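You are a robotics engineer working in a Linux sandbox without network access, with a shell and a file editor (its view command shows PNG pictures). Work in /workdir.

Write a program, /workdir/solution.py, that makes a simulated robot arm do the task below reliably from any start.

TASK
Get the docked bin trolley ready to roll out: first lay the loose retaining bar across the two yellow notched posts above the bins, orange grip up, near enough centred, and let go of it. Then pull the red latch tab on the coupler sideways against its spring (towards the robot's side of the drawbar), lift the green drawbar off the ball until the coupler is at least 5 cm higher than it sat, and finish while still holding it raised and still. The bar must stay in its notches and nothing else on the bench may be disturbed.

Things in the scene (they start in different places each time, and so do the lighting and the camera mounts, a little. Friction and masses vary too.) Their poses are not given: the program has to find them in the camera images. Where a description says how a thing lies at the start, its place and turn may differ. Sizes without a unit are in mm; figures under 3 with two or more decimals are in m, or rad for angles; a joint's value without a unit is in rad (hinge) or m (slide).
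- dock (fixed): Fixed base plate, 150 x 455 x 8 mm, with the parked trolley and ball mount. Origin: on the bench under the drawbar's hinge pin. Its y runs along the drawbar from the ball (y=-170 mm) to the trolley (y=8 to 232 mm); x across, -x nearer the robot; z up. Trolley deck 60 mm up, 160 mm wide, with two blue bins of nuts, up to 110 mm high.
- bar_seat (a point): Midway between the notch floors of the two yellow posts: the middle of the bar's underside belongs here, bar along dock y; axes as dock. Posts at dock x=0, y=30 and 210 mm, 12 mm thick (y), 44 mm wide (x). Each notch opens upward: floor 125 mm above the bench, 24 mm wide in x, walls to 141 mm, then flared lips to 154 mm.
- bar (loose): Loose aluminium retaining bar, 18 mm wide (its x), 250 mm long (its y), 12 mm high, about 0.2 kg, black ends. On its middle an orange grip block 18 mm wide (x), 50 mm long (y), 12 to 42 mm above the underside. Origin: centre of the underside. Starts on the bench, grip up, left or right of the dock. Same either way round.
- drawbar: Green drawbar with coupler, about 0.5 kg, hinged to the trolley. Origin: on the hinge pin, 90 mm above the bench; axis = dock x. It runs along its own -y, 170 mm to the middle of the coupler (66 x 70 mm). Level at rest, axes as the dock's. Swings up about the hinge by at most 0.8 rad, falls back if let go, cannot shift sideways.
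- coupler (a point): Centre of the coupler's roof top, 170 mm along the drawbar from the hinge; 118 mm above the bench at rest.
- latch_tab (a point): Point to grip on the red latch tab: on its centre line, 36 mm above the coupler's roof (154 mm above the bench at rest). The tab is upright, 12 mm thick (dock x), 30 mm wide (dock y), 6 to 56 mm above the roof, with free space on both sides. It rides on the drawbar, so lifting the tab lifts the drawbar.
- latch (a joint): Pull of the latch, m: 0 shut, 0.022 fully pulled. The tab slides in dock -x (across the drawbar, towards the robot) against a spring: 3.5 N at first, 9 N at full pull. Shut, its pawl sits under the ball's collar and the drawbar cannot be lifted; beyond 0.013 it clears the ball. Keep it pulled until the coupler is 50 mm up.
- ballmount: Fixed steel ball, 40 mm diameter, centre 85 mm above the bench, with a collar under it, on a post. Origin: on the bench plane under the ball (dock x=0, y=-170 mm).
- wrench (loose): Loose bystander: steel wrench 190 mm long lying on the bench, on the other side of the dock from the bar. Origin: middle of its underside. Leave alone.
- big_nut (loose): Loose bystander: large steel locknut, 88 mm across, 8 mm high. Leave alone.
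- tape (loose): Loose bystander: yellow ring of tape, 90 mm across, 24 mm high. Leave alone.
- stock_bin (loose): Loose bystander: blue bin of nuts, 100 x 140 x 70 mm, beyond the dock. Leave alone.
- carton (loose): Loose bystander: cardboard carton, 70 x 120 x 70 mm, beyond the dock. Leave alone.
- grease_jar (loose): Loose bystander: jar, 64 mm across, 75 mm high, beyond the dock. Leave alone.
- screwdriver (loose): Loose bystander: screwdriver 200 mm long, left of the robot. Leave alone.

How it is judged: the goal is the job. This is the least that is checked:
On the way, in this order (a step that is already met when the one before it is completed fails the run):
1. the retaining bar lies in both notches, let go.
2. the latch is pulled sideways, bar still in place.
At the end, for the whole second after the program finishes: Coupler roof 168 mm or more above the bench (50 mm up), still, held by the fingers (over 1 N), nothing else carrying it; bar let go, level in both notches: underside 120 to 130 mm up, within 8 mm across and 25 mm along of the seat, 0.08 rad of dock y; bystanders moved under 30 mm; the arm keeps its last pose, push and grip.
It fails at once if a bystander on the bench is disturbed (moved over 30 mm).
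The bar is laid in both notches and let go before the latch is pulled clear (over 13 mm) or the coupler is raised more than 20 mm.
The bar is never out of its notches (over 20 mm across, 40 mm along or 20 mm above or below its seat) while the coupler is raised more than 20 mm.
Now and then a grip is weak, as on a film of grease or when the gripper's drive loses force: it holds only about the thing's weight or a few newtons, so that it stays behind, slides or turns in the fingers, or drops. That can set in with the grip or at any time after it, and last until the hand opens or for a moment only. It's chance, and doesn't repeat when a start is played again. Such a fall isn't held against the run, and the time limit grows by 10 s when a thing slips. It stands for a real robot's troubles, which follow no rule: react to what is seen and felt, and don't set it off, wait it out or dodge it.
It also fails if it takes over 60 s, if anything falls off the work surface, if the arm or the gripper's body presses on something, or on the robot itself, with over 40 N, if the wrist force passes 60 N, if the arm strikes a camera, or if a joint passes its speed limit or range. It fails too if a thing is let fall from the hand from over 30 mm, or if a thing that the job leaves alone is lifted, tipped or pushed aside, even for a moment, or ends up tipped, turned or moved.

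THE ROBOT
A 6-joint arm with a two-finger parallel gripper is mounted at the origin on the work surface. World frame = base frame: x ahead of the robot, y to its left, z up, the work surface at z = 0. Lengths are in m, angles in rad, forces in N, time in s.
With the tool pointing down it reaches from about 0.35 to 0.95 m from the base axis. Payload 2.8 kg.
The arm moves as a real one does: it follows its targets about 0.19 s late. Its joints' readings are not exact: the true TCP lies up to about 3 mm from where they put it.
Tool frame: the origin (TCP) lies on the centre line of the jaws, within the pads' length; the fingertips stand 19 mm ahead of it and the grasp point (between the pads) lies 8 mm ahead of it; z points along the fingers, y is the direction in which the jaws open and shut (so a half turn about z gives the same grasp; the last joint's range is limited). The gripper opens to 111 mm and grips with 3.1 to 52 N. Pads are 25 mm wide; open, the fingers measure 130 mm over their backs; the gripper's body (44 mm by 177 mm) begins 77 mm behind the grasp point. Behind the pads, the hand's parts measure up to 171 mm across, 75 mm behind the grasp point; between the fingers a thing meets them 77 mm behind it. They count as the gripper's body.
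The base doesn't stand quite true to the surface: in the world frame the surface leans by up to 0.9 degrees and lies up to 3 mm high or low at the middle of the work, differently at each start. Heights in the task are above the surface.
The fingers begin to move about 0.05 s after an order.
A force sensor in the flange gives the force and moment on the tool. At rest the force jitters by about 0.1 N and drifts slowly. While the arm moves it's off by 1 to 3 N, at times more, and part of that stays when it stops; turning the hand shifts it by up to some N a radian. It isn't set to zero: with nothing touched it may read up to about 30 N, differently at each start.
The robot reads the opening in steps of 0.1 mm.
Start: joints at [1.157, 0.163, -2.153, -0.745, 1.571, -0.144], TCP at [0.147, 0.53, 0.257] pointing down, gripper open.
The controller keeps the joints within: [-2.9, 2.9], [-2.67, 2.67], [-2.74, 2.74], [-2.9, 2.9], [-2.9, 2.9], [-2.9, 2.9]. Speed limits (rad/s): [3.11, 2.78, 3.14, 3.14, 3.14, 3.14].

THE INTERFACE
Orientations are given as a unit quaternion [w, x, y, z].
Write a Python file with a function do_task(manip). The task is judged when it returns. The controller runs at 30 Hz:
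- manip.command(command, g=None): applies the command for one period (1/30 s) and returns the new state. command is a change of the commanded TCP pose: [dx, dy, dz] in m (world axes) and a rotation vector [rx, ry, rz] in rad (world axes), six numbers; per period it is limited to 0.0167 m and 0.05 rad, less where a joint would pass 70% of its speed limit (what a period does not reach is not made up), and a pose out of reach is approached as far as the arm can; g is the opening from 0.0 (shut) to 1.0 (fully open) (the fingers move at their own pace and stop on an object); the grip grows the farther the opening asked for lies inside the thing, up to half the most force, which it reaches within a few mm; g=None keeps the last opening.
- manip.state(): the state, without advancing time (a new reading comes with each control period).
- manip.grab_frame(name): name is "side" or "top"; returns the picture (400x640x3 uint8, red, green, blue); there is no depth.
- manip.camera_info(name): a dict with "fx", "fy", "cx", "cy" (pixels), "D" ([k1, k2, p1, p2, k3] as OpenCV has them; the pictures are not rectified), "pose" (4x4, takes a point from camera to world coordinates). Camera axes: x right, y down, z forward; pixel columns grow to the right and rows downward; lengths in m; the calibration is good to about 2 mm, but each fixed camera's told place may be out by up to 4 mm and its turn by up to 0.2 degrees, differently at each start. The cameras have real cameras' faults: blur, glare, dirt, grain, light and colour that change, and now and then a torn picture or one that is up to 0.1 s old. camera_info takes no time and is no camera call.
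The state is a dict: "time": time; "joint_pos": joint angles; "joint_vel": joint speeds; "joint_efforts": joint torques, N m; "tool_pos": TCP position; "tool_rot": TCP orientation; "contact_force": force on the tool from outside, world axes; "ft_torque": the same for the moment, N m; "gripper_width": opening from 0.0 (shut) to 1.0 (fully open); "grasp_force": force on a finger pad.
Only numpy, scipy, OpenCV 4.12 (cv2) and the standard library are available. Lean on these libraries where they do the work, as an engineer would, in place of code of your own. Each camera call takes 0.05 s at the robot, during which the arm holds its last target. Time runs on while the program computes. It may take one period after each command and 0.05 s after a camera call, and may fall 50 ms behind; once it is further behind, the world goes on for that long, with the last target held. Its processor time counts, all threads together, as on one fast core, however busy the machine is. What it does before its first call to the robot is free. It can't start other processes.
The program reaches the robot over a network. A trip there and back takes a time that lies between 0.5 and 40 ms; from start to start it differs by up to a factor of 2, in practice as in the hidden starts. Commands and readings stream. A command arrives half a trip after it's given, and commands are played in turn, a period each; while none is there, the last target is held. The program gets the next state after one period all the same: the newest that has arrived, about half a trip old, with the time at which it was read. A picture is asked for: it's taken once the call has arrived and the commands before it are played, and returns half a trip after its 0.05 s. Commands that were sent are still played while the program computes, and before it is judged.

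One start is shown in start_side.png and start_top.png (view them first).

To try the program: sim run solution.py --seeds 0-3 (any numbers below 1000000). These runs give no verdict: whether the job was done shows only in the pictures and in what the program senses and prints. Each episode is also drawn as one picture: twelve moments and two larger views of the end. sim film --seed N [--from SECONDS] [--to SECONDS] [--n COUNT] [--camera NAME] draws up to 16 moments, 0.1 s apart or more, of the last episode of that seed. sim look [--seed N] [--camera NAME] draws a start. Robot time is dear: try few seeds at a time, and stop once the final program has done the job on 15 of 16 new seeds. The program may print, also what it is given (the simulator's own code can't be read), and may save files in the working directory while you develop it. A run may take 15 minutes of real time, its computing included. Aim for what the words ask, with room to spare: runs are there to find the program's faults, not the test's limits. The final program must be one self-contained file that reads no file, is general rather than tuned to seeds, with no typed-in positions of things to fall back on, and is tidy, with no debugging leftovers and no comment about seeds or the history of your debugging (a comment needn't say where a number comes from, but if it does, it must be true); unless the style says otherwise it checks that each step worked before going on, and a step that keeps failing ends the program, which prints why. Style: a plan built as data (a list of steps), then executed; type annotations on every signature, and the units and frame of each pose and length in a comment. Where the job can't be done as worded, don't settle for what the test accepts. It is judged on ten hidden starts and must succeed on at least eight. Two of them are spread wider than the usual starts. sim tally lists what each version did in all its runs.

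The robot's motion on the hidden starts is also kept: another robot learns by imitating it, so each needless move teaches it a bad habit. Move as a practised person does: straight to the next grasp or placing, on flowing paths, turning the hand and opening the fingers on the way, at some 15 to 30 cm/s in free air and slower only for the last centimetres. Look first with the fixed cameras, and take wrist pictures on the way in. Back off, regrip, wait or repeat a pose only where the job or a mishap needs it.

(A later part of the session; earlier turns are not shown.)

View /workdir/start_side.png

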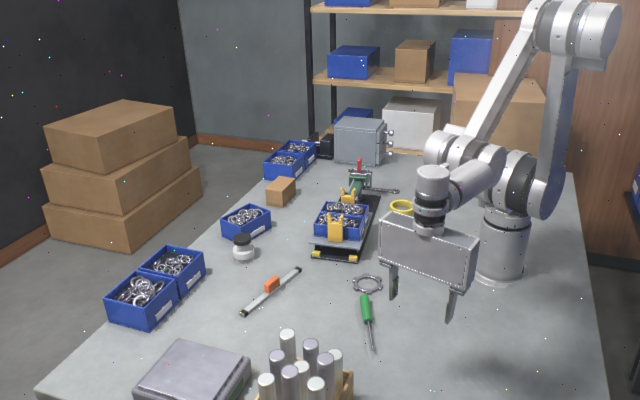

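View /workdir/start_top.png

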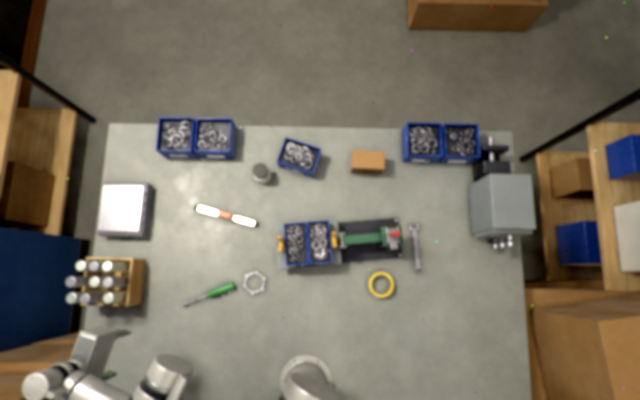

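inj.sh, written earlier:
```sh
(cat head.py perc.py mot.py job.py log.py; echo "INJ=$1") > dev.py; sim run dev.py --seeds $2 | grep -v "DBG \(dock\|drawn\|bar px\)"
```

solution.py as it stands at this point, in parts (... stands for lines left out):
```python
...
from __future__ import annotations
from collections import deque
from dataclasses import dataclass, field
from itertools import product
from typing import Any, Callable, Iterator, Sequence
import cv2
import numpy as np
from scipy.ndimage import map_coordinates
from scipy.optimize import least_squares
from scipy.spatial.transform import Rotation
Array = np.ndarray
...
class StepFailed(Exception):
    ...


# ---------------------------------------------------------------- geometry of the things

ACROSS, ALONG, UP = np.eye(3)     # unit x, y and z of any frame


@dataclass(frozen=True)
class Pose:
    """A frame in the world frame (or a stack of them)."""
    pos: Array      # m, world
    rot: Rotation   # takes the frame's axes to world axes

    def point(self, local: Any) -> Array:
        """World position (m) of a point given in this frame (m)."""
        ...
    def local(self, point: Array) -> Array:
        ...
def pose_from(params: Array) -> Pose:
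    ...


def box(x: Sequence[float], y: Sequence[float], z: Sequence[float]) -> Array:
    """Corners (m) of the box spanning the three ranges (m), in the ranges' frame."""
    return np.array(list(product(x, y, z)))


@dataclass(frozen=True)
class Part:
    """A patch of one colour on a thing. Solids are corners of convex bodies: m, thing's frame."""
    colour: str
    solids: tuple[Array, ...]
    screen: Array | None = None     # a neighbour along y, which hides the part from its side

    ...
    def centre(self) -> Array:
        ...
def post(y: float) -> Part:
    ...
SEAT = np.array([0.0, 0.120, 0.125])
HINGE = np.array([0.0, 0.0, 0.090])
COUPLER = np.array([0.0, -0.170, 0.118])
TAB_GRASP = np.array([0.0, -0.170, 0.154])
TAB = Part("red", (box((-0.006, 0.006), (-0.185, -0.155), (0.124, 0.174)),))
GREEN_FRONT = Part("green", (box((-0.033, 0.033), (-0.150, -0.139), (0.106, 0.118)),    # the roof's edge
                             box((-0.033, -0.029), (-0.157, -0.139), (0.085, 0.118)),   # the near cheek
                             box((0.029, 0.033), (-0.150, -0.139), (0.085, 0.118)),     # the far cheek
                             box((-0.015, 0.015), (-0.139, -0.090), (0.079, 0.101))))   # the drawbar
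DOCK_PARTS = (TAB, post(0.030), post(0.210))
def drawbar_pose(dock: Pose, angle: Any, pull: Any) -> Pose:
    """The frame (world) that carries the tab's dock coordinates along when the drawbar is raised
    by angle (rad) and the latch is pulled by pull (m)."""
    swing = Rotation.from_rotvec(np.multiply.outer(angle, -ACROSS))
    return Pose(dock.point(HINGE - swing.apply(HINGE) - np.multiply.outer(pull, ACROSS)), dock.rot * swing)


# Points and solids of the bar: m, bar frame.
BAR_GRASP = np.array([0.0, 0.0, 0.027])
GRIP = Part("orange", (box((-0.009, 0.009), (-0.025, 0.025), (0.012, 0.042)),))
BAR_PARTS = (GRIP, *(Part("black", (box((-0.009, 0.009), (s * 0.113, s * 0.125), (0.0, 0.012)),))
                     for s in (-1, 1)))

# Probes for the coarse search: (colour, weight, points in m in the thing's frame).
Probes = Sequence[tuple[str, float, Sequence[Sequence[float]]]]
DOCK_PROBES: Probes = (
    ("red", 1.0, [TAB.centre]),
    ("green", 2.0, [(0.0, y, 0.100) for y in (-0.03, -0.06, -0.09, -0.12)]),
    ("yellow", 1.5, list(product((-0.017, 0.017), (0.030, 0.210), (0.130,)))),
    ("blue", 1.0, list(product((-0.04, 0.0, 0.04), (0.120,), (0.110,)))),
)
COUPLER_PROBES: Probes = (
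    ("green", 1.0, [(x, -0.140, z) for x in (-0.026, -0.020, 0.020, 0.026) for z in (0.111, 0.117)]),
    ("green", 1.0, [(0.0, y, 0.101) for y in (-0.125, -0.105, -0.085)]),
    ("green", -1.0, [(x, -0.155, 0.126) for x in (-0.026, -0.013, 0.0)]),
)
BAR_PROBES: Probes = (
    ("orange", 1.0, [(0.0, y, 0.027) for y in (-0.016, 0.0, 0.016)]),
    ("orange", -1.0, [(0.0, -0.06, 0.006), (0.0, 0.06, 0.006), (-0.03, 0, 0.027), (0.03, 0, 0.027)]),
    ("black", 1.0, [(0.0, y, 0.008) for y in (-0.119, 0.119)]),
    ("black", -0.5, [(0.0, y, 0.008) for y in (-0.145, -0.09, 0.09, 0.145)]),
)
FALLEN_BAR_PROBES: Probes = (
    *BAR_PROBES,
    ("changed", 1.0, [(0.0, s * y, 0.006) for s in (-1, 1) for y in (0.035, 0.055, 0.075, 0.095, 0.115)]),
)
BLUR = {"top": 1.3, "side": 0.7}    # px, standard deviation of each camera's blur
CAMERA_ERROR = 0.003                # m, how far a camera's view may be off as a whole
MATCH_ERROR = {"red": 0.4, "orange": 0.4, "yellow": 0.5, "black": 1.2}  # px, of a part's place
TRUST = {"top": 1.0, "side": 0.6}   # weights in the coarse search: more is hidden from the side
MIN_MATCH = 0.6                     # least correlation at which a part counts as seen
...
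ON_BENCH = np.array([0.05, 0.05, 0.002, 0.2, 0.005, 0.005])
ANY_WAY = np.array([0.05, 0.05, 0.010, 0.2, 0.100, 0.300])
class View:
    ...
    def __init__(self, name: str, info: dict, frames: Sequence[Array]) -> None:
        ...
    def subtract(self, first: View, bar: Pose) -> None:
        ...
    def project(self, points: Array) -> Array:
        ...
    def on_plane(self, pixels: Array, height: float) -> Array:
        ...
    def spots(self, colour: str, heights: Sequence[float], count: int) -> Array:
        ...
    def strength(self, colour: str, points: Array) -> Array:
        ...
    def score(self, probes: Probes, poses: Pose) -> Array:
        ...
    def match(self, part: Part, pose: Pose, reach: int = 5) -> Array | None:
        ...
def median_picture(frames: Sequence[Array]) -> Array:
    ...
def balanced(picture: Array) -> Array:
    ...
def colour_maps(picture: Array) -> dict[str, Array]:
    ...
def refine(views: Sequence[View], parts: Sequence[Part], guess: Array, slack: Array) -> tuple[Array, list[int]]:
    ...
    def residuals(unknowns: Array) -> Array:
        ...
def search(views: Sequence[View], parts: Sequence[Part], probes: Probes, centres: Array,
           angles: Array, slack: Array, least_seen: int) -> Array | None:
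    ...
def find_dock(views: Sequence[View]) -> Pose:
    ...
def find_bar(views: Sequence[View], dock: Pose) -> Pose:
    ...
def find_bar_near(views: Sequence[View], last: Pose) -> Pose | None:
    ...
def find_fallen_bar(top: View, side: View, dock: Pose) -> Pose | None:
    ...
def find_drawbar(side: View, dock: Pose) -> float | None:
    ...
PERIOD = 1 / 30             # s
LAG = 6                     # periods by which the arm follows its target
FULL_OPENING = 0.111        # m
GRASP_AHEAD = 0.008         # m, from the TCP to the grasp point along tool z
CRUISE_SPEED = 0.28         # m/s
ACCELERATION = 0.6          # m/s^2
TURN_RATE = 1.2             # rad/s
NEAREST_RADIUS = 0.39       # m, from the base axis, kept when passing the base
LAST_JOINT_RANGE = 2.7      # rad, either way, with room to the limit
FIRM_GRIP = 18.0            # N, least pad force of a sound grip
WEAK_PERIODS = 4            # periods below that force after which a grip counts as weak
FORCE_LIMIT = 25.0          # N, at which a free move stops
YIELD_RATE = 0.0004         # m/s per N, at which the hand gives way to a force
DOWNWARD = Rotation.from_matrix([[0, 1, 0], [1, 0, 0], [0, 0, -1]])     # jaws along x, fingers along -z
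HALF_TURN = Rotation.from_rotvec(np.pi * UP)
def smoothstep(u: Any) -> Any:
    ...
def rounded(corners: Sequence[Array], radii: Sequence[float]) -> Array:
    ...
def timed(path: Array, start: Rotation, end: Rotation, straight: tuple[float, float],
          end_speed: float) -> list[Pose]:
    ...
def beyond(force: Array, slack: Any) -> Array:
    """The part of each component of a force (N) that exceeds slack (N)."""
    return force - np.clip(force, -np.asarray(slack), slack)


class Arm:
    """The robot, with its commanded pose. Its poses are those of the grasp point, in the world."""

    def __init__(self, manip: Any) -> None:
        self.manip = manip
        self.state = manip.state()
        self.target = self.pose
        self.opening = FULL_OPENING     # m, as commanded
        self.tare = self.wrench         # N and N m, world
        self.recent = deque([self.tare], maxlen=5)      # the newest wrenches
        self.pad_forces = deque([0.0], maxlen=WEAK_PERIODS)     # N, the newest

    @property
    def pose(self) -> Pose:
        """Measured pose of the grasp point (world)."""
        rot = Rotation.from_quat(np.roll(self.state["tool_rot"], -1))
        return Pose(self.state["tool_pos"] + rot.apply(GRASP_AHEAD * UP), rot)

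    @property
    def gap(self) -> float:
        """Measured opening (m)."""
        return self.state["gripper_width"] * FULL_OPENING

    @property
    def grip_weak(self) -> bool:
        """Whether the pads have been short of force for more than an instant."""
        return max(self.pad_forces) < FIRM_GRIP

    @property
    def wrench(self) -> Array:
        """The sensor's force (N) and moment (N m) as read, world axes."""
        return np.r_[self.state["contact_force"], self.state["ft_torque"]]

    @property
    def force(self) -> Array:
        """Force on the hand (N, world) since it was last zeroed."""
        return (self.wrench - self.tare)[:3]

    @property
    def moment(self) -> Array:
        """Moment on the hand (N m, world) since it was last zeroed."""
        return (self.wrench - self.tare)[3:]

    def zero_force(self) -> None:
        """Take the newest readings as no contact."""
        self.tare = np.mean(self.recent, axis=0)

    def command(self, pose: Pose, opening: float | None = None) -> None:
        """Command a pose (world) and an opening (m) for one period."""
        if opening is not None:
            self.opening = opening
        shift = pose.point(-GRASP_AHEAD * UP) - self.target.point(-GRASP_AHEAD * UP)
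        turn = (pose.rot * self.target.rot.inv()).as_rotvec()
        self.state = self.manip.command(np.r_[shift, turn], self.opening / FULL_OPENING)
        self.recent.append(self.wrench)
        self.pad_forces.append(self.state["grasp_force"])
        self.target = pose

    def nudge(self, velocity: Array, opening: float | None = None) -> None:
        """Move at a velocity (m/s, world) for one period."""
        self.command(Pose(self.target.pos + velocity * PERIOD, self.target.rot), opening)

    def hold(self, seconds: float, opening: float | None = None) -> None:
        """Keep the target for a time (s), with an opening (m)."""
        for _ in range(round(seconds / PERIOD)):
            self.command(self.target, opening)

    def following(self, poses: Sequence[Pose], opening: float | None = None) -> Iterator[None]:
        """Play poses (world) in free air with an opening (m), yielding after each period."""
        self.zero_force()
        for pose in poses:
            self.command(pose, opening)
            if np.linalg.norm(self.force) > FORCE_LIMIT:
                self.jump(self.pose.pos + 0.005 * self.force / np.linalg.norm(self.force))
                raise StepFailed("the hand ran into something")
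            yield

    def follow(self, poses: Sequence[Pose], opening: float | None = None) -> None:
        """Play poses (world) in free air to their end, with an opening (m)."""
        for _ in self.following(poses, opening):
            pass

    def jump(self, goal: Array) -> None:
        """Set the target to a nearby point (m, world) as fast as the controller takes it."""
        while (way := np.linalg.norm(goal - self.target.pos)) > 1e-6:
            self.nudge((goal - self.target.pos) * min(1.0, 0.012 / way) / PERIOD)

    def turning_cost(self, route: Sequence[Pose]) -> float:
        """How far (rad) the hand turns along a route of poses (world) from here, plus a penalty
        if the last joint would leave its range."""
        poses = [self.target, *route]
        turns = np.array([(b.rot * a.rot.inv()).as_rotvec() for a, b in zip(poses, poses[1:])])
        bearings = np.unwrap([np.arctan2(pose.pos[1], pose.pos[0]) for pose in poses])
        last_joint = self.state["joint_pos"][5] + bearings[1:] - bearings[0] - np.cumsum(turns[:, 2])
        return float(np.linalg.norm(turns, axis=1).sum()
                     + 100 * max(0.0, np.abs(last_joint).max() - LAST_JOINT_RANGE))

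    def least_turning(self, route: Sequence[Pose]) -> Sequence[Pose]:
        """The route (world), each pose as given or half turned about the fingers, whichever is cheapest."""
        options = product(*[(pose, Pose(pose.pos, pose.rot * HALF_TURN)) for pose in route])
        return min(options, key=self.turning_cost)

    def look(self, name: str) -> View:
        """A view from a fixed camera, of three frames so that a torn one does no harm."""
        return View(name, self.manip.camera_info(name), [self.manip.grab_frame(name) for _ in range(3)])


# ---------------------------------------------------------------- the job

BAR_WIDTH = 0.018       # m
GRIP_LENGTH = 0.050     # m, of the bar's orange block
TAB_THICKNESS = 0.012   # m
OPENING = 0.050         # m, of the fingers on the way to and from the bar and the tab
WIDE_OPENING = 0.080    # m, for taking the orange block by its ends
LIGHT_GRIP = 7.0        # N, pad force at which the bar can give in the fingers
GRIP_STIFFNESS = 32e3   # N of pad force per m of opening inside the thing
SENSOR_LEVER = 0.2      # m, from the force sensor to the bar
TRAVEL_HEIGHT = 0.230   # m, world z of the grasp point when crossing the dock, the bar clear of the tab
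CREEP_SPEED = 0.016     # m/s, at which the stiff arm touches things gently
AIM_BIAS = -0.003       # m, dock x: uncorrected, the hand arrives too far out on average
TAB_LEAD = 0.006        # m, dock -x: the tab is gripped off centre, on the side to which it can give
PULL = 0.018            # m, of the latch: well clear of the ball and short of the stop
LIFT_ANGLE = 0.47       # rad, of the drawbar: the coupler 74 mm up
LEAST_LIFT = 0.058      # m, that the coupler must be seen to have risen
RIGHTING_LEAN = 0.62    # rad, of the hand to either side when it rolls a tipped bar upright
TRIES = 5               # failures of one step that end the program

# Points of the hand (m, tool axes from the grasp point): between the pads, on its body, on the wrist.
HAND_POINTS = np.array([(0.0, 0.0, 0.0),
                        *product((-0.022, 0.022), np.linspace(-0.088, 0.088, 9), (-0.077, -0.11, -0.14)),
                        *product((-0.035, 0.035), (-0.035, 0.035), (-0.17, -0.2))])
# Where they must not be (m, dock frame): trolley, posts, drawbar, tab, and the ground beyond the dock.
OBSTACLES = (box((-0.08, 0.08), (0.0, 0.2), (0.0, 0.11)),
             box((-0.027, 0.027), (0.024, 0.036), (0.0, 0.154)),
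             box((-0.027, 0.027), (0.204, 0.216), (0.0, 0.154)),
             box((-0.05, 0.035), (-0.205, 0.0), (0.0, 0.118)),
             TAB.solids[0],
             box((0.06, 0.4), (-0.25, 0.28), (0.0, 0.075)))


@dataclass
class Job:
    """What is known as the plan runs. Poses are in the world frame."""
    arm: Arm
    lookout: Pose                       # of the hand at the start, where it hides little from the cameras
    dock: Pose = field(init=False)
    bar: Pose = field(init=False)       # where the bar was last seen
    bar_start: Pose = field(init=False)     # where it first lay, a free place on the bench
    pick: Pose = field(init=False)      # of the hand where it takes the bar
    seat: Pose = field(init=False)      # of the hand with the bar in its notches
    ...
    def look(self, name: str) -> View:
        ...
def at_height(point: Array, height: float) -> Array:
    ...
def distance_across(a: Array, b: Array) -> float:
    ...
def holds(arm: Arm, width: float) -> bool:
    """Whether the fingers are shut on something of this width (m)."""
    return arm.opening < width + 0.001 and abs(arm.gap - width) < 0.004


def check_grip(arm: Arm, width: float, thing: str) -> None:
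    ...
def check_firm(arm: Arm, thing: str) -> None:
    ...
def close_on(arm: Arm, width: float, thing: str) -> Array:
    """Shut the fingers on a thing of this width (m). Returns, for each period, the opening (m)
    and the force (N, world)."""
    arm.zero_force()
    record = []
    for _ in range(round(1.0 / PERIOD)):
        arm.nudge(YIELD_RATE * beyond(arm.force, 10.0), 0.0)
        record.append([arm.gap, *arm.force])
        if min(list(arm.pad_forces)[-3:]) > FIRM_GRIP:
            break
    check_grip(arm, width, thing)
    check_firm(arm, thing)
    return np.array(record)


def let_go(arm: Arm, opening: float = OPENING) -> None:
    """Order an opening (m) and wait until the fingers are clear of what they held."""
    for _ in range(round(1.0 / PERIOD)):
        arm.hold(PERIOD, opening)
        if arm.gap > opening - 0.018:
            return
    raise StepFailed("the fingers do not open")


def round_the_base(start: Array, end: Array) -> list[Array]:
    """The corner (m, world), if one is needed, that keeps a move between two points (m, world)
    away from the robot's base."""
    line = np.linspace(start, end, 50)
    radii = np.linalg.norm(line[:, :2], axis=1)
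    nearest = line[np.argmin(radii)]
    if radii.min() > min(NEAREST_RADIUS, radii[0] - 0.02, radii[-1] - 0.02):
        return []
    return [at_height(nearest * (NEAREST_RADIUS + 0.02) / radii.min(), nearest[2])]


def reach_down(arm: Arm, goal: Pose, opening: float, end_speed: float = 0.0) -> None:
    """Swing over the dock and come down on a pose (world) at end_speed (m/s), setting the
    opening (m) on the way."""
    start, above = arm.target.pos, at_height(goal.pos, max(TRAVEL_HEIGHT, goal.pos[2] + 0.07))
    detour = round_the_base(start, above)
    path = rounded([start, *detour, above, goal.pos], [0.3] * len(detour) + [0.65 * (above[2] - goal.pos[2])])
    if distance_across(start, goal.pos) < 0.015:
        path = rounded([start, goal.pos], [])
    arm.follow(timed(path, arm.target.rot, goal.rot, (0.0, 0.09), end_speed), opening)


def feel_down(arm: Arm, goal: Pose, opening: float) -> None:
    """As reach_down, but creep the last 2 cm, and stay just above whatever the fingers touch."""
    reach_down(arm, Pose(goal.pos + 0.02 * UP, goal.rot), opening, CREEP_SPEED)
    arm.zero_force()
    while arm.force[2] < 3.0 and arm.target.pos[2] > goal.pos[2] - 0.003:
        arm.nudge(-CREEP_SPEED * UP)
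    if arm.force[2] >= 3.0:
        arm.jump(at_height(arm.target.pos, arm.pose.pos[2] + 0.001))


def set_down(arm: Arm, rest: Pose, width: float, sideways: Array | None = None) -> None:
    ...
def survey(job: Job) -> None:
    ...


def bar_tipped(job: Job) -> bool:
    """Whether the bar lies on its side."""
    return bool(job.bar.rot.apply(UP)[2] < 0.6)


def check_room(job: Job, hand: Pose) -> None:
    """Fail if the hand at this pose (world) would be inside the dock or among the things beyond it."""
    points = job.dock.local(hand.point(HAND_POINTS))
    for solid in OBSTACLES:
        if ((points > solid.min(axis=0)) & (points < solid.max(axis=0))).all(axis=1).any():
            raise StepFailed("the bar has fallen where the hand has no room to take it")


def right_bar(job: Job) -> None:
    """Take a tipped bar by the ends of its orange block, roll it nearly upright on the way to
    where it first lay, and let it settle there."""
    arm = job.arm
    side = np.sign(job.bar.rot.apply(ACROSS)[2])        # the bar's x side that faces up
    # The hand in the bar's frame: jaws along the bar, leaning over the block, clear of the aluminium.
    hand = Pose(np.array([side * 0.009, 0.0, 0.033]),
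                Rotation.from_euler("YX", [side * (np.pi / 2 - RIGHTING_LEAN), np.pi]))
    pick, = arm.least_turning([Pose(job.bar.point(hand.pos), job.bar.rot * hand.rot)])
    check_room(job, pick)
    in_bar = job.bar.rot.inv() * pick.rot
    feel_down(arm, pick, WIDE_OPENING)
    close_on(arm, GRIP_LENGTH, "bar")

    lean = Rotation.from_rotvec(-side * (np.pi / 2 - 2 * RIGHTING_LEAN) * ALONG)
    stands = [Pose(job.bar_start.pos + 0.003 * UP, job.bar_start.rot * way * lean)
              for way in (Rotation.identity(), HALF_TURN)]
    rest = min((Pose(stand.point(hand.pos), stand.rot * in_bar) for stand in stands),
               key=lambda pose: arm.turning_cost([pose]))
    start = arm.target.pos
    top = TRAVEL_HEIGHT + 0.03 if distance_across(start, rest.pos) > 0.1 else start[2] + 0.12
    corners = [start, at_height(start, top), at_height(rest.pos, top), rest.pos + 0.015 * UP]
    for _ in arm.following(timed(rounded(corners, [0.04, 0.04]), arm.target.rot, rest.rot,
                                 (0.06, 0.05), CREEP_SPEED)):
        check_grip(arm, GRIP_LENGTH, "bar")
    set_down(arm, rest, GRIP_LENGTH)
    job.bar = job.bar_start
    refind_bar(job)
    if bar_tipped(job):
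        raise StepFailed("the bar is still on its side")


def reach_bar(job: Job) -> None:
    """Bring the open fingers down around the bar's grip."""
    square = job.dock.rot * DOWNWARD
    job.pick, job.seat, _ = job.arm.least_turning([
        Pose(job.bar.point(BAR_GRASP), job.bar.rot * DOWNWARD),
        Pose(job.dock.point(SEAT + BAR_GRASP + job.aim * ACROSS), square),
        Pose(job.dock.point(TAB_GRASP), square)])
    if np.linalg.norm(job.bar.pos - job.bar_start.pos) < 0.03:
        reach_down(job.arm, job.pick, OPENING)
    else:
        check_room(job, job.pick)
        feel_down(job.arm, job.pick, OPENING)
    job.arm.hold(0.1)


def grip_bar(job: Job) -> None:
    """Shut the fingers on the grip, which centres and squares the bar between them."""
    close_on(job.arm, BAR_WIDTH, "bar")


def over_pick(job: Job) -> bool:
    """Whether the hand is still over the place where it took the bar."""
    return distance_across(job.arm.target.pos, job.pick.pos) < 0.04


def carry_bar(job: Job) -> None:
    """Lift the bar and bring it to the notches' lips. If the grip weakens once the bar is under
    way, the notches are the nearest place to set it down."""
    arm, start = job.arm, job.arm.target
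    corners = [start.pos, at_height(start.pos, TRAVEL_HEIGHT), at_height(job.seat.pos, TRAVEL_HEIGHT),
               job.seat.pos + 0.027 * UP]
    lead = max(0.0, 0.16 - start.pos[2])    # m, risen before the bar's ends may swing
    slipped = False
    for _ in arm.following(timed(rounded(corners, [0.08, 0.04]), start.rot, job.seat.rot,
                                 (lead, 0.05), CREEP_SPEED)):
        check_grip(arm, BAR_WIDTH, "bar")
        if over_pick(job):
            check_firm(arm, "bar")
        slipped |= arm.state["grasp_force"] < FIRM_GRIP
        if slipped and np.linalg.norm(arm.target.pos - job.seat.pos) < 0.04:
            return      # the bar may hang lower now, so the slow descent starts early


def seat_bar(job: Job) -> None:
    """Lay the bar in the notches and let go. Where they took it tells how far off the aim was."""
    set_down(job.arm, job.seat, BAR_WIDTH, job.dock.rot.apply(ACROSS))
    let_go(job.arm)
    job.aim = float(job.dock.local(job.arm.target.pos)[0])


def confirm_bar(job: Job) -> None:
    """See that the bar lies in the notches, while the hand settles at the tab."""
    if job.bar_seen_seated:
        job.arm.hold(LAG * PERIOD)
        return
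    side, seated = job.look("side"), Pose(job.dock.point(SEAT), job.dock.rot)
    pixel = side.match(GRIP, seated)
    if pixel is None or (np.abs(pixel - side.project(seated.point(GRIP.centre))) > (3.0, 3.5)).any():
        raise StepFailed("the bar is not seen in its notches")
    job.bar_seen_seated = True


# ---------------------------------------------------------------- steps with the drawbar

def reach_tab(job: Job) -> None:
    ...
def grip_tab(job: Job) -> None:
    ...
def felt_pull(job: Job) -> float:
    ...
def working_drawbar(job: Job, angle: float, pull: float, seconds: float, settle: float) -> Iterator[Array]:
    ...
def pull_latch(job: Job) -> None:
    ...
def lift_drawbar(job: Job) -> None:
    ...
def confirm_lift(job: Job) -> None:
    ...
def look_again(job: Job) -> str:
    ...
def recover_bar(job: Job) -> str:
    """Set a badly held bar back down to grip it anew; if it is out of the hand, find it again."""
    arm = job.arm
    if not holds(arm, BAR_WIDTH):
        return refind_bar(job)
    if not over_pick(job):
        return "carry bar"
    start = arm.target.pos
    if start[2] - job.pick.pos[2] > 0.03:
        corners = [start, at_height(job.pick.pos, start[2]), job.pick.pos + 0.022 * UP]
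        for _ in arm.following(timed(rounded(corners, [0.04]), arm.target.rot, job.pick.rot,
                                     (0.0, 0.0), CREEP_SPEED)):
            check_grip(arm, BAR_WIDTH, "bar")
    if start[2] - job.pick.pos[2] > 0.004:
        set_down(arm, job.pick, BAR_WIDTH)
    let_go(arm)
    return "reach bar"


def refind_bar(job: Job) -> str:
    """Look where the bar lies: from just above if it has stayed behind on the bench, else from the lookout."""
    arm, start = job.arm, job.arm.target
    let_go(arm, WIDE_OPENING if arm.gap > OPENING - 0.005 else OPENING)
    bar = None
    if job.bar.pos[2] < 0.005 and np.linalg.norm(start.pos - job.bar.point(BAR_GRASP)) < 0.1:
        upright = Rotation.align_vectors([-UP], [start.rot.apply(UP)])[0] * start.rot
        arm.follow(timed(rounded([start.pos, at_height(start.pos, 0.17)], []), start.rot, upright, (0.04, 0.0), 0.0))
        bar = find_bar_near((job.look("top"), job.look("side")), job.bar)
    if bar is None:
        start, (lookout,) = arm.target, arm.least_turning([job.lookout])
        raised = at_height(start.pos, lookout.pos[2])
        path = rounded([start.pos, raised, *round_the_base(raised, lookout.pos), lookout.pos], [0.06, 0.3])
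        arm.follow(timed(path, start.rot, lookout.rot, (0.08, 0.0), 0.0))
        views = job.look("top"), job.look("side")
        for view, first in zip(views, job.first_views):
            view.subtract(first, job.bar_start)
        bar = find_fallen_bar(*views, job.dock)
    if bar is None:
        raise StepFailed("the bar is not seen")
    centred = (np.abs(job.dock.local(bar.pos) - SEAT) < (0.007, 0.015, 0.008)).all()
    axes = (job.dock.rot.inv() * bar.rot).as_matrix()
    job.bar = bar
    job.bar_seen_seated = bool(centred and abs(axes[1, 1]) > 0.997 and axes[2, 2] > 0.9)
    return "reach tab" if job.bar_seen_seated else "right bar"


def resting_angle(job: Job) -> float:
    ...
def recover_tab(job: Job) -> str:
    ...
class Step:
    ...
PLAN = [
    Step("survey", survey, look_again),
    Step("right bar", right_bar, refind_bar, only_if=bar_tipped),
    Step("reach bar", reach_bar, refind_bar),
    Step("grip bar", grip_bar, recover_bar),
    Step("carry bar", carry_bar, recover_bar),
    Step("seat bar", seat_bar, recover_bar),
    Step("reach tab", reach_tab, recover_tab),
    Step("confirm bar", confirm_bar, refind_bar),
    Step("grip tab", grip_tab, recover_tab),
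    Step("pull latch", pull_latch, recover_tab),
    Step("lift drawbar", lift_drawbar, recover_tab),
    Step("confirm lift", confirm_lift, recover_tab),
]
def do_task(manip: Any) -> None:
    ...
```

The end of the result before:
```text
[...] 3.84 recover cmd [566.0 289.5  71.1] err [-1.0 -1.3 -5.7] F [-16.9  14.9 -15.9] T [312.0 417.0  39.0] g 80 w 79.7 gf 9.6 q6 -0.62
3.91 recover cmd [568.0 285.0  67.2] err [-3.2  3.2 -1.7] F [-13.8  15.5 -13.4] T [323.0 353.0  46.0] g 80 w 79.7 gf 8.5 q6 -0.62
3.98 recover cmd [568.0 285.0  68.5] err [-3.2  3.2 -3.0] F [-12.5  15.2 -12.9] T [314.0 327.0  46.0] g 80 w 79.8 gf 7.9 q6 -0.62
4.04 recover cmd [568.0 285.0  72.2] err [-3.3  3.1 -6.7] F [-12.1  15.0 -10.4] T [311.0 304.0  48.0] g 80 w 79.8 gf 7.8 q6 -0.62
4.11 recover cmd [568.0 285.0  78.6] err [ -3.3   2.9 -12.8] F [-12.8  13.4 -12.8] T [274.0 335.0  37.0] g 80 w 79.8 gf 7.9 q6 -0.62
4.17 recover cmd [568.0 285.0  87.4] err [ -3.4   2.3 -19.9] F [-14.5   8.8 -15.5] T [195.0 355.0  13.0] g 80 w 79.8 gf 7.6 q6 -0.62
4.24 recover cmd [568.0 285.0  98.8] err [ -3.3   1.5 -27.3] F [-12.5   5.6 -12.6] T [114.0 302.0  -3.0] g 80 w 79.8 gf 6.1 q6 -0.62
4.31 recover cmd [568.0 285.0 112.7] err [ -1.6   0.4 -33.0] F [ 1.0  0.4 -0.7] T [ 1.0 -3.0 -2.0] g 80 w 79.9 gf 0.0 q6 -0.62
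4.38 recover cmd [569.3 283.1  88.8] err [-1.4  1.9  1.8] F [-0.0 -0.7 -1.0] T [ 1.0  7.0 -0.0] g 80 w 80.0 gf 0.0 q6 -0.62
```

```bash
cd /workdir; python3 - <<'E'
s=open('job.py').read()
def rep(a,b,new):
    global s
    i=s.index(a);j=s.index(b,i+1);s=s[:i]+new+s[j:]
rep("# Points of the hand (m","@dataclass\nclass Job",'''# What the hand and the bar keep clear of: m, dock frame.
DOCK_SOLIDS = (box((-0.075, 0.075), (-0.215, 0.240), (-0.1, 0.008)),    # base plate
               box((-0.080, 0.080), (0.008, 0.232), (-0.1, 0.060)),     # trolley deck
               box((-0.072, 0.072), (0.040, 0.200), (-0.1, 0.110)),     # bins
               box((-0.027, 0.027), (0.024, 0.036), (-0.1, 0.154)),     # posts
               box((-0.027, 0.027), (0.204, 0.216), (-0.1, 0.154)),
               box((-0.025, 0.025), (-0.135, 0.010), (-0.1, 0.105)),    # drawbar
               box((-0.052, 0.040), (-0.205, -0.135), (-0.1, 0.124)),   # coupler and latch
               TAB.solids[0])
BEYOND_DOCK = box((0.06, 0.4), (-0.25, 0.28), (-0.1, 0.075))            # where bystanders stand close together


''')
s=s.replace("OPENING = 0.050         # m, of the fingers on the way to and from the bar and the tab","OPENING = 0.050         # m, of the fingers when they let go and on the way to the tab")
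s=s.replace("TRIES =","ROOM = 0.013            # m, wanted between the hand and what it passes\nTRIES =",1)
s=s.replace("    seat: Pose =","    pick_opening: float = OPENING       # m, of the fingers there\n    seat: Pose =")
s=s.replace("def round_the_base",'''def hand_points(opening: float) -> Array:
    """Points on the fingers, the body and the wrist at this opening (m): m, tool axes from the grasp point."""
    back = opening / 2 + 0.0095
    return np.array([*product((-0.0125, 0.0125), (-back, back), np.linspace(0.011, -0.07, 7)),
                     *product((-0.022, 0.022), np.linspace(-0.089, 0.089, 13), (-0.075, -0.11, -0.14)),
                     *product((-0.035, 0.035), (-0.035, 0.035), (-0.17, -0.2))])


def clearance(points: Array, solids: Sequence[Array]) -> float:
    """Least distance (m) from points to boxes, both in m in the dock frame; negative inside."""
    lows, highs = np.min(solids, axis=1), np.max(solids, axis=1)
    gaps = np.maximum(lows - points[:, None], points[:, None] - highs)
    return float((np.linalg.norm(np.maximum(gaps, 0), axis=2) + np.minimum(gaps.max(axis=2), 0)).min())


def way_in(goal: Pose) -> Array:
    """The offset (world) per m of height from which the hand comes down on a pose (world): along
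    its fingers, but never far from the vertical."""
    lean = -goal.rot.apply(UP)[:2]
    return np.r_[lean * min(1.0, 0.35 / max(np.linalg.norm(lean), 1e-9)), 1.0]


def round_the_base''')
s=s.replace("    start, above = arm.target.pos, at_height(goal.pos, max(TRAVEL_HEIGHT, goal.pos[2] + 0.07))\n","    start, above = arm.target.pos, goal.pos + way_in(goal) * max(TRAVEL_HEIGHT - goal.pos[2], 0.07)\n")
rep("def check_room","def right_bar",'''def check_room(job: Job, hand: Pose, opening: float) -> None:
    """Fail if the hand at this pose (world) and opening (m) would be inside the dock or among the
    things beyond it."""
    if clearance(job.dock.local(hand.point(hand_points(opening))), (*DOCK_SOLIDS, BEYOND_DOCK)) < 0:
        raise StepFailed("the bar has fallen where the hand has no room to take it")


''')
s=s.replace("check_room(job, pick)","check_room(job, pick, WIDE_OPENING)")
rep("def reach_bar","def grip_bar",'''def choose_grasp(job: Job) -> tuple[Pose, float, float]:
    """The hand's pose (world) on the bar's grip, its height above the bar's underside (m) and its
    opening (m). It is the plain upright grasp unless the dock is close: then the hand opens less,
    holds higher or leans away, and the bar rolls square with the pads as they shut."""
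    def pose_for(height: float, lean: float) -> Pose:
        return Pose(job.bar.point(height * UP), job.bar.rot * Rotation.from_rotvec(lean * ALONG) * DOWNWARD)

    def cost(option: tuple[float, float, float]) -> float:
        height, lean, opening = option      # m, rad, m
        hand = pose_for(height, lean)
        points = hand.point(hand_points(opening))
        swept = np.vstack([points + rise * way_in(hand) for rise in (0.0, 0.02, 0.04)])
        rooms = np.array([clearance(job.dock.local(swept), DOCK_SOLIDS),
                          (opening - BAR_WIDTH - 0.015 * abs(lean)) / 2])
        return float(np.sum(np.maximum(0, 1 - rooms / ROOM) ** 2) + 0.4 * abs(lean) + 5 * height)

    height, lean, opening = min(product((0.028, 0.034), (0.0, -0.1, 0.1, -0.2, 0.2, -0.3, 0.3),
                                        (0.044, 0.039, 0.034)), key=cost)
    return pose_for(height, lean), height, opening


def reach_bar(job: Job) -> None:
    """Bring the open fingers down around the bar's grip."""
    hand, height, job.pick_opening = choose_grasp(job)
    aim, square = job.dock.rot.apply(job.aim * ACROSS), job.dock.rot * DOWNWARD
    job.pick, job.seat, _ = job.arm.least_turning([Pose(hand.pos + aim, hand.rot),
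                                                   Pose(job.dock.point(SEAT + height * UP) + aim, square),
                                                   Pose(job.dock.point(TAB_GRASP), square)])
    print('DBG grasp',height,job.pick_opening,hand.rot.apply(UP).round(2))
    if np.linalg.norm(job.bar.pos - job.bar_start.pos) < 0.03:
        reach_down(job.arm, job.pick, job.pick_opening)
    else:
        check_room(job, hand, job.pick_opening)
        feel_down(job.arm, job.pick, job.pick_opening)
    job.arm.hold(0.1)


''')
rep("def over_pick","def seat_bar",'''def over_pick(job: Job) -> bool:
    """Whether the hand is still over the place where it took the bar."""
    return distance_across(job.arm.target.pos, job.pick.pos) < 0.04


def way_out(job: Job) -> Array:
    """The offset (world) per m of height along which the bar is lifted: straight up, unless it would
    brush the dock."""
    outline = job.bar.point(np.array(list(product((-0.009, 0.009), np.linspace(-0.125, 0.125, 26), (0.0,)))))
    points = job.dock.local(outline)
    if job.bar.pos[2] > 0.02:
        return UP

    def cost(slope: Array) -> float:
        swept = np.vstack([points + rise * slope for rise in (0.045, 0.09, 0.135)])
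        return max(0.0, 1 - clearance(swept, DOCK_SOLIDS) / (1.5 * ROOM)) + 0.3 * float(np.linalg.norm(slope[:2]))

    slopes = [np.array([x, y, 1.0]) for x, y in product((0.0, -0.2, 0.2), repeat=2)]
    return job.dock.rot.apply(min(slopes, key=cost))


def carry_bar(job: Job) -> None:
    """Lift the bar and bring it to the notches' lips. If the grip weakens once the bar is under
    way, the notches are the nearest place to set it down."""
    arm, start = job.arm, job.arm.target
    corners = [start.pos, start.pos + (TRAVEL_HEIGHT - start.pos[2]) * job.lift_way,
               at_height(job.seat.pos, TRAVEL_HEIGHT), job.seat.pos + 0.027 * UP]
    lead = max(0.0, 0.16 - start.pos[2])    # m, risen before the bar's ends may swing
    slipped = False
    for _ in arm.following(timed(rounded(corners, [0.08, 0.04]), start.rot, job.seat.rot,
                                 (lead, 0.05), CREEP_SPEED)):
        check_grip(arm, BAR_WIDTH, "bar")
        if over_pick(job):
            check_firm(arm, "bar")
        slipped |= arm.state["grasp_force"] < FIRM_GRIP
        if slipped and np.linalg.norm(arm.target.pos - job.seat.pos) < 0.04:
            return      # the bar may hang lower now, so the slow descent starts early


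'''.replace("job.lift_way","way_out(job)").replace('''    outline = job.bar.point(np.array(list(product((-0.009, 0.009), np.linspace(-0.125, 0.125, 26), (0.0,)))))
    points = job.dock.local(outline)
    if job.bar.pos[2] > 0.02:
        return UP
''','''    if job.bar.pos[2] > 0.02:
        return UP
    points = job.dock.local(job.bar.point(box((-0.009, 0.009), np.linspace(-0.125, 0.125, 26), (0.0,))))
'''))
s=s.replace('''        set_down(arm, job.pick, BAR_WIDTH)
    let_go(arm)''','''        set_down(arm, job.pick, BAR_WIDTH)
    let_go(arm, job.pick_opening)''')
s=s.replace("corners = [start, at_height(job.pick.pos, start[2]), job.pick.pos + 0.022 * UP]","way = way_out(job)\n        corners = [start, job.pick.pos + (start[2] - job.pick.pos[2]) * way, job.pick.pos + 0.022 * way]")
s=s.replace("    let_go(arm, WIDE_OPENING if arm.gap > OPENING - 0.005 else OPENING)\n","    if arm.opening < job.pick_opening or holds(arm, GRIP_LENGTH):\n        let_go(arm, WIDE_OPENING if holds(arm, GRIP_LENGTH) else max(job.pick_opening, arm.gap + 0.015))\n")
s=s.replace("    if arm.opening < job.pick_opening or holds(arm, GRIP_LENGTH):\n        let_go(arm, WIDE_OPENING if holds(arm, GRIP_LENGTH) else max(job.pick_opening, arm.gap + 0.015))\n","    if arm.opening < arm.gap + 0.001 and arm.opening != job.pick_opening:\n        pass\n" if 0 else "    if arm.squeezing:\n        let_go(arm, max(job.pick_opening, arm.gap + 0.02))\n")
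s=s.replace("if arm.gap > opening - 0.018:","if arm.gap > opening - 0.014:")
s=s.replace("return arm.opening < width + 0.001 and abs","return arm.squeezing and abs")
s=s.replace("        arm.nudge(YIELD_RATE * beyond(arm.force, 10.0), 0.0)\n","        arm.nudge(YIELD_RATE * beyond(arm.force, 10.0), 0.0)\n").replace('''    arm.zero_force()
    record = []''','''    arm.zero_force()
    arm.squeezing = True
    record = []''').replace('''clear of what they held."""
''','''clear of what they held."""
    arm.squeezing = False
''')
s=s.replace("rounded([start.pos, at_height(start.pos, 0.17)], []), start.rot, upright, (0.04, 0.0), 0.0))","rounded([start.pos, start.pos + (0.17 - start.pos[2]) * way_in(start)], []),\n                         start.rot, upright, (0.08, 0.0), 0.0))")
s=s.replace("raised = at_height(start.pos, lookout.pos[2])","raised = start.pos + (lookout.pos[2] - start.pos[2]) * way_in(start)")
open('job.py','w').write(s)
s=open('mot.py').read()
s=s.replace("        self.tare = self.wrench  ","        self.squeezing = False          # the fingers were last told to shut on something\n        self.tare = self.wrench  ")
open('mot.py','w').write(s)
s=open('perc.py').read()
s=s.replace("BAR_GRASP = np.array([0.0, 0.0, 0.027])\n","");open('perc.py','w').write(s)
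s=open('job.py').read().replace("job.bar.point(BAR_GRASP)","job.bar.point(GRIP.centre)");open('job.py','w').write(s)
E
grep -n BAR_GRASP *.py | grep -E "^(job|perc|mot).py"; cat head.py perc.py mot.py job.py | grep -v DBG > solution.py; python3 - <<'E'
from solution import *
import time,types
d=Pose(np.zeros(3),Rotation.identity())
for x,y,a in [(-.118,.198,-.33),(-.11,.15,0),(-.13,.12,.1),(0,.29,1.57),(0,.275,1.5),(0,-.27,1.57),(0,-.25,1.5),(-.11,-.17,0),(-.204,.232,.25),(-.039,-.33,2.2),(-.057,.365,0),(0,-.35,0),(0,.45,.5)]:
    j=types.SimpleNamespace(dock=d,bar=pose_from(np.array([x,y,0,a,0,0.])));t=time.process_time()
    h,z,o=choose_grasp(j);t1=time.process_time();w=way_out(j)
    print((x,y,a),z,o,h.rot.apply(UP).round(2),round(clearance(h.point(hand_points(o)),DOCK_SOLIDS)*1e3,1),w,round(t1-t,3),round(time.process_time()-t1,3))
E
sh inj.sh "{}" 107,27,12
```

```text
(-0.118, 0.198, -0.33) 0.034 0.039 [ 0.09 -0.03 -1.  ] 5.0 [-0.2  0.   1. ] 0.016 0.002
(-0.11, 0.15, 0) 0.034 0.034 [ 0.1  0.  -1. ] 2.5 [0. 0. 1.] 0.016 0.001
(-0.13, 0.12, 0.1) 0.034 0.044 [ 0.2   0.02 -0.98] 12.2 [0. 0. 1.] 0.016 0.001
(0, 0.29, 1.57) 0.028 0.044 [-0.   -0.3  -0.96] 11.1 [0. 0. 1.] 0.015 0.001
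(0, 0.275, 1.5) 0.028 0.044 [-0.01 -0.2  -0.98] -0.5 [0. 0. 1.] 0.014 0.001
(0, -0.27, 1.57) 0.034 0.044 [ 0.    0.3  -0.96] 8.2 [0. 0. 1.] 0.014 0.001
(0, -0.25, 1.5) 0.034 0.044 [ 0.02  0.29 -0.96] 3.6 [0. 0. 1.] 0.017 0.001
(-0.11, -0.17, 0) 0.034 0.044 [ 0.3   0.   -0.96] 8.0 [0. 0. 1.] 0.015 0.001
(-0.204, 0.232, 0.25) 0.028 0.044 [ 0.  0. -1.] 51.9 [0. 0. 1.] 0.017 0.001
(-0.039, -0.33, 2.2) 0.028 0.044 [ 0.  0. -1.] 45.5 [0. 0. 1.] 0.014 0.001
(-0.057, 0.365, 0) 0.028 0.044 [ 0.  0. -1.] 112.9 [0.  0.2 1. ] 0.016 0.001
(0, -0.35, 0) 0.028 0.044 [ 0.  0. -1.] 122.8 [0. 0. 1.] 0.015 0.001
(0, 0.45, 0.5) 0.028 0.044 [ 0.  0. -1.] 161.8 [0. 0. 1.] 0.015 0.001
seed 107: ran (14.44 s, 0.2 s of it while the program computed)
  peaks (forces smoothed over 0.04 s; joint_speed as a share of its limit): {'wrist_N': 26.8, 'joint_speed': 0.33}
  printed:
    log 2076
    DBG grasp 0.034 0.039 [ 0.08 -0.06 -1.  ]
    DBG seat [0.4 0.4 2. ] [-1.5 -0.   7. ] 12.7
    DBG pull0 3.3 xerr -5.2
    DBG lift 73 0.018 [ 7.9 -5.7  1.8]
    Done: the bar is in its notches and the drawbar is held raised.
    t 13.1417
seed 27: ran (14.29 s, 0.22 s of it while the program computed)
  peaks (forces smoothed over 0.04 s; joint_speed as a share of its limit): {'wrist_N': 24.58, 'joint_speed': 0.32}
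  printed:
    log 0690
    DBG grasp 0.028 0.044 [ 0.  0. -1.]
    DBG seat [0.4 0.5 1.4] [-2.7 -0.8  7.3] 7.0
    DBG pull0 5.3 xerr -3.1
    DBG lift 69 0.0178 [ 8.1 -5.7  2.1]
    Done: the bar is in its notches and the drawbar is held raised.
    t 12.9917
seed 12: ran (15.04 s, 0.13 s of it while the program computed)
  peaks (forces smoothed over 0.04 s; joint_speed as a share of its limit): {'wrist_N': 29.03, 'joint_speed': 0.21}
  printed:
    log 3693
    DBG grasp 0.028 0.044 [ 0.  0. -1.]
    DBG seat [0.4 0.5 3. ] [-0.6 -0.1  6.6] 6.5
    DBG pull0 3.3 xerr -5.0
    DBG lift 75 0.0186 [ 6.7 -3.6  1.1]
    Done: the bar is in its notches and the drawbar is held raised.
    t 13.7417
seed 12 drawn, picture: /workdir/pics/film_91_12.png
seed 27 drawn, picture: /workdir/pics/film_91_27.png
seed 107 drawn, picture: /workdir/pics/film_91_107.png
3 run
```

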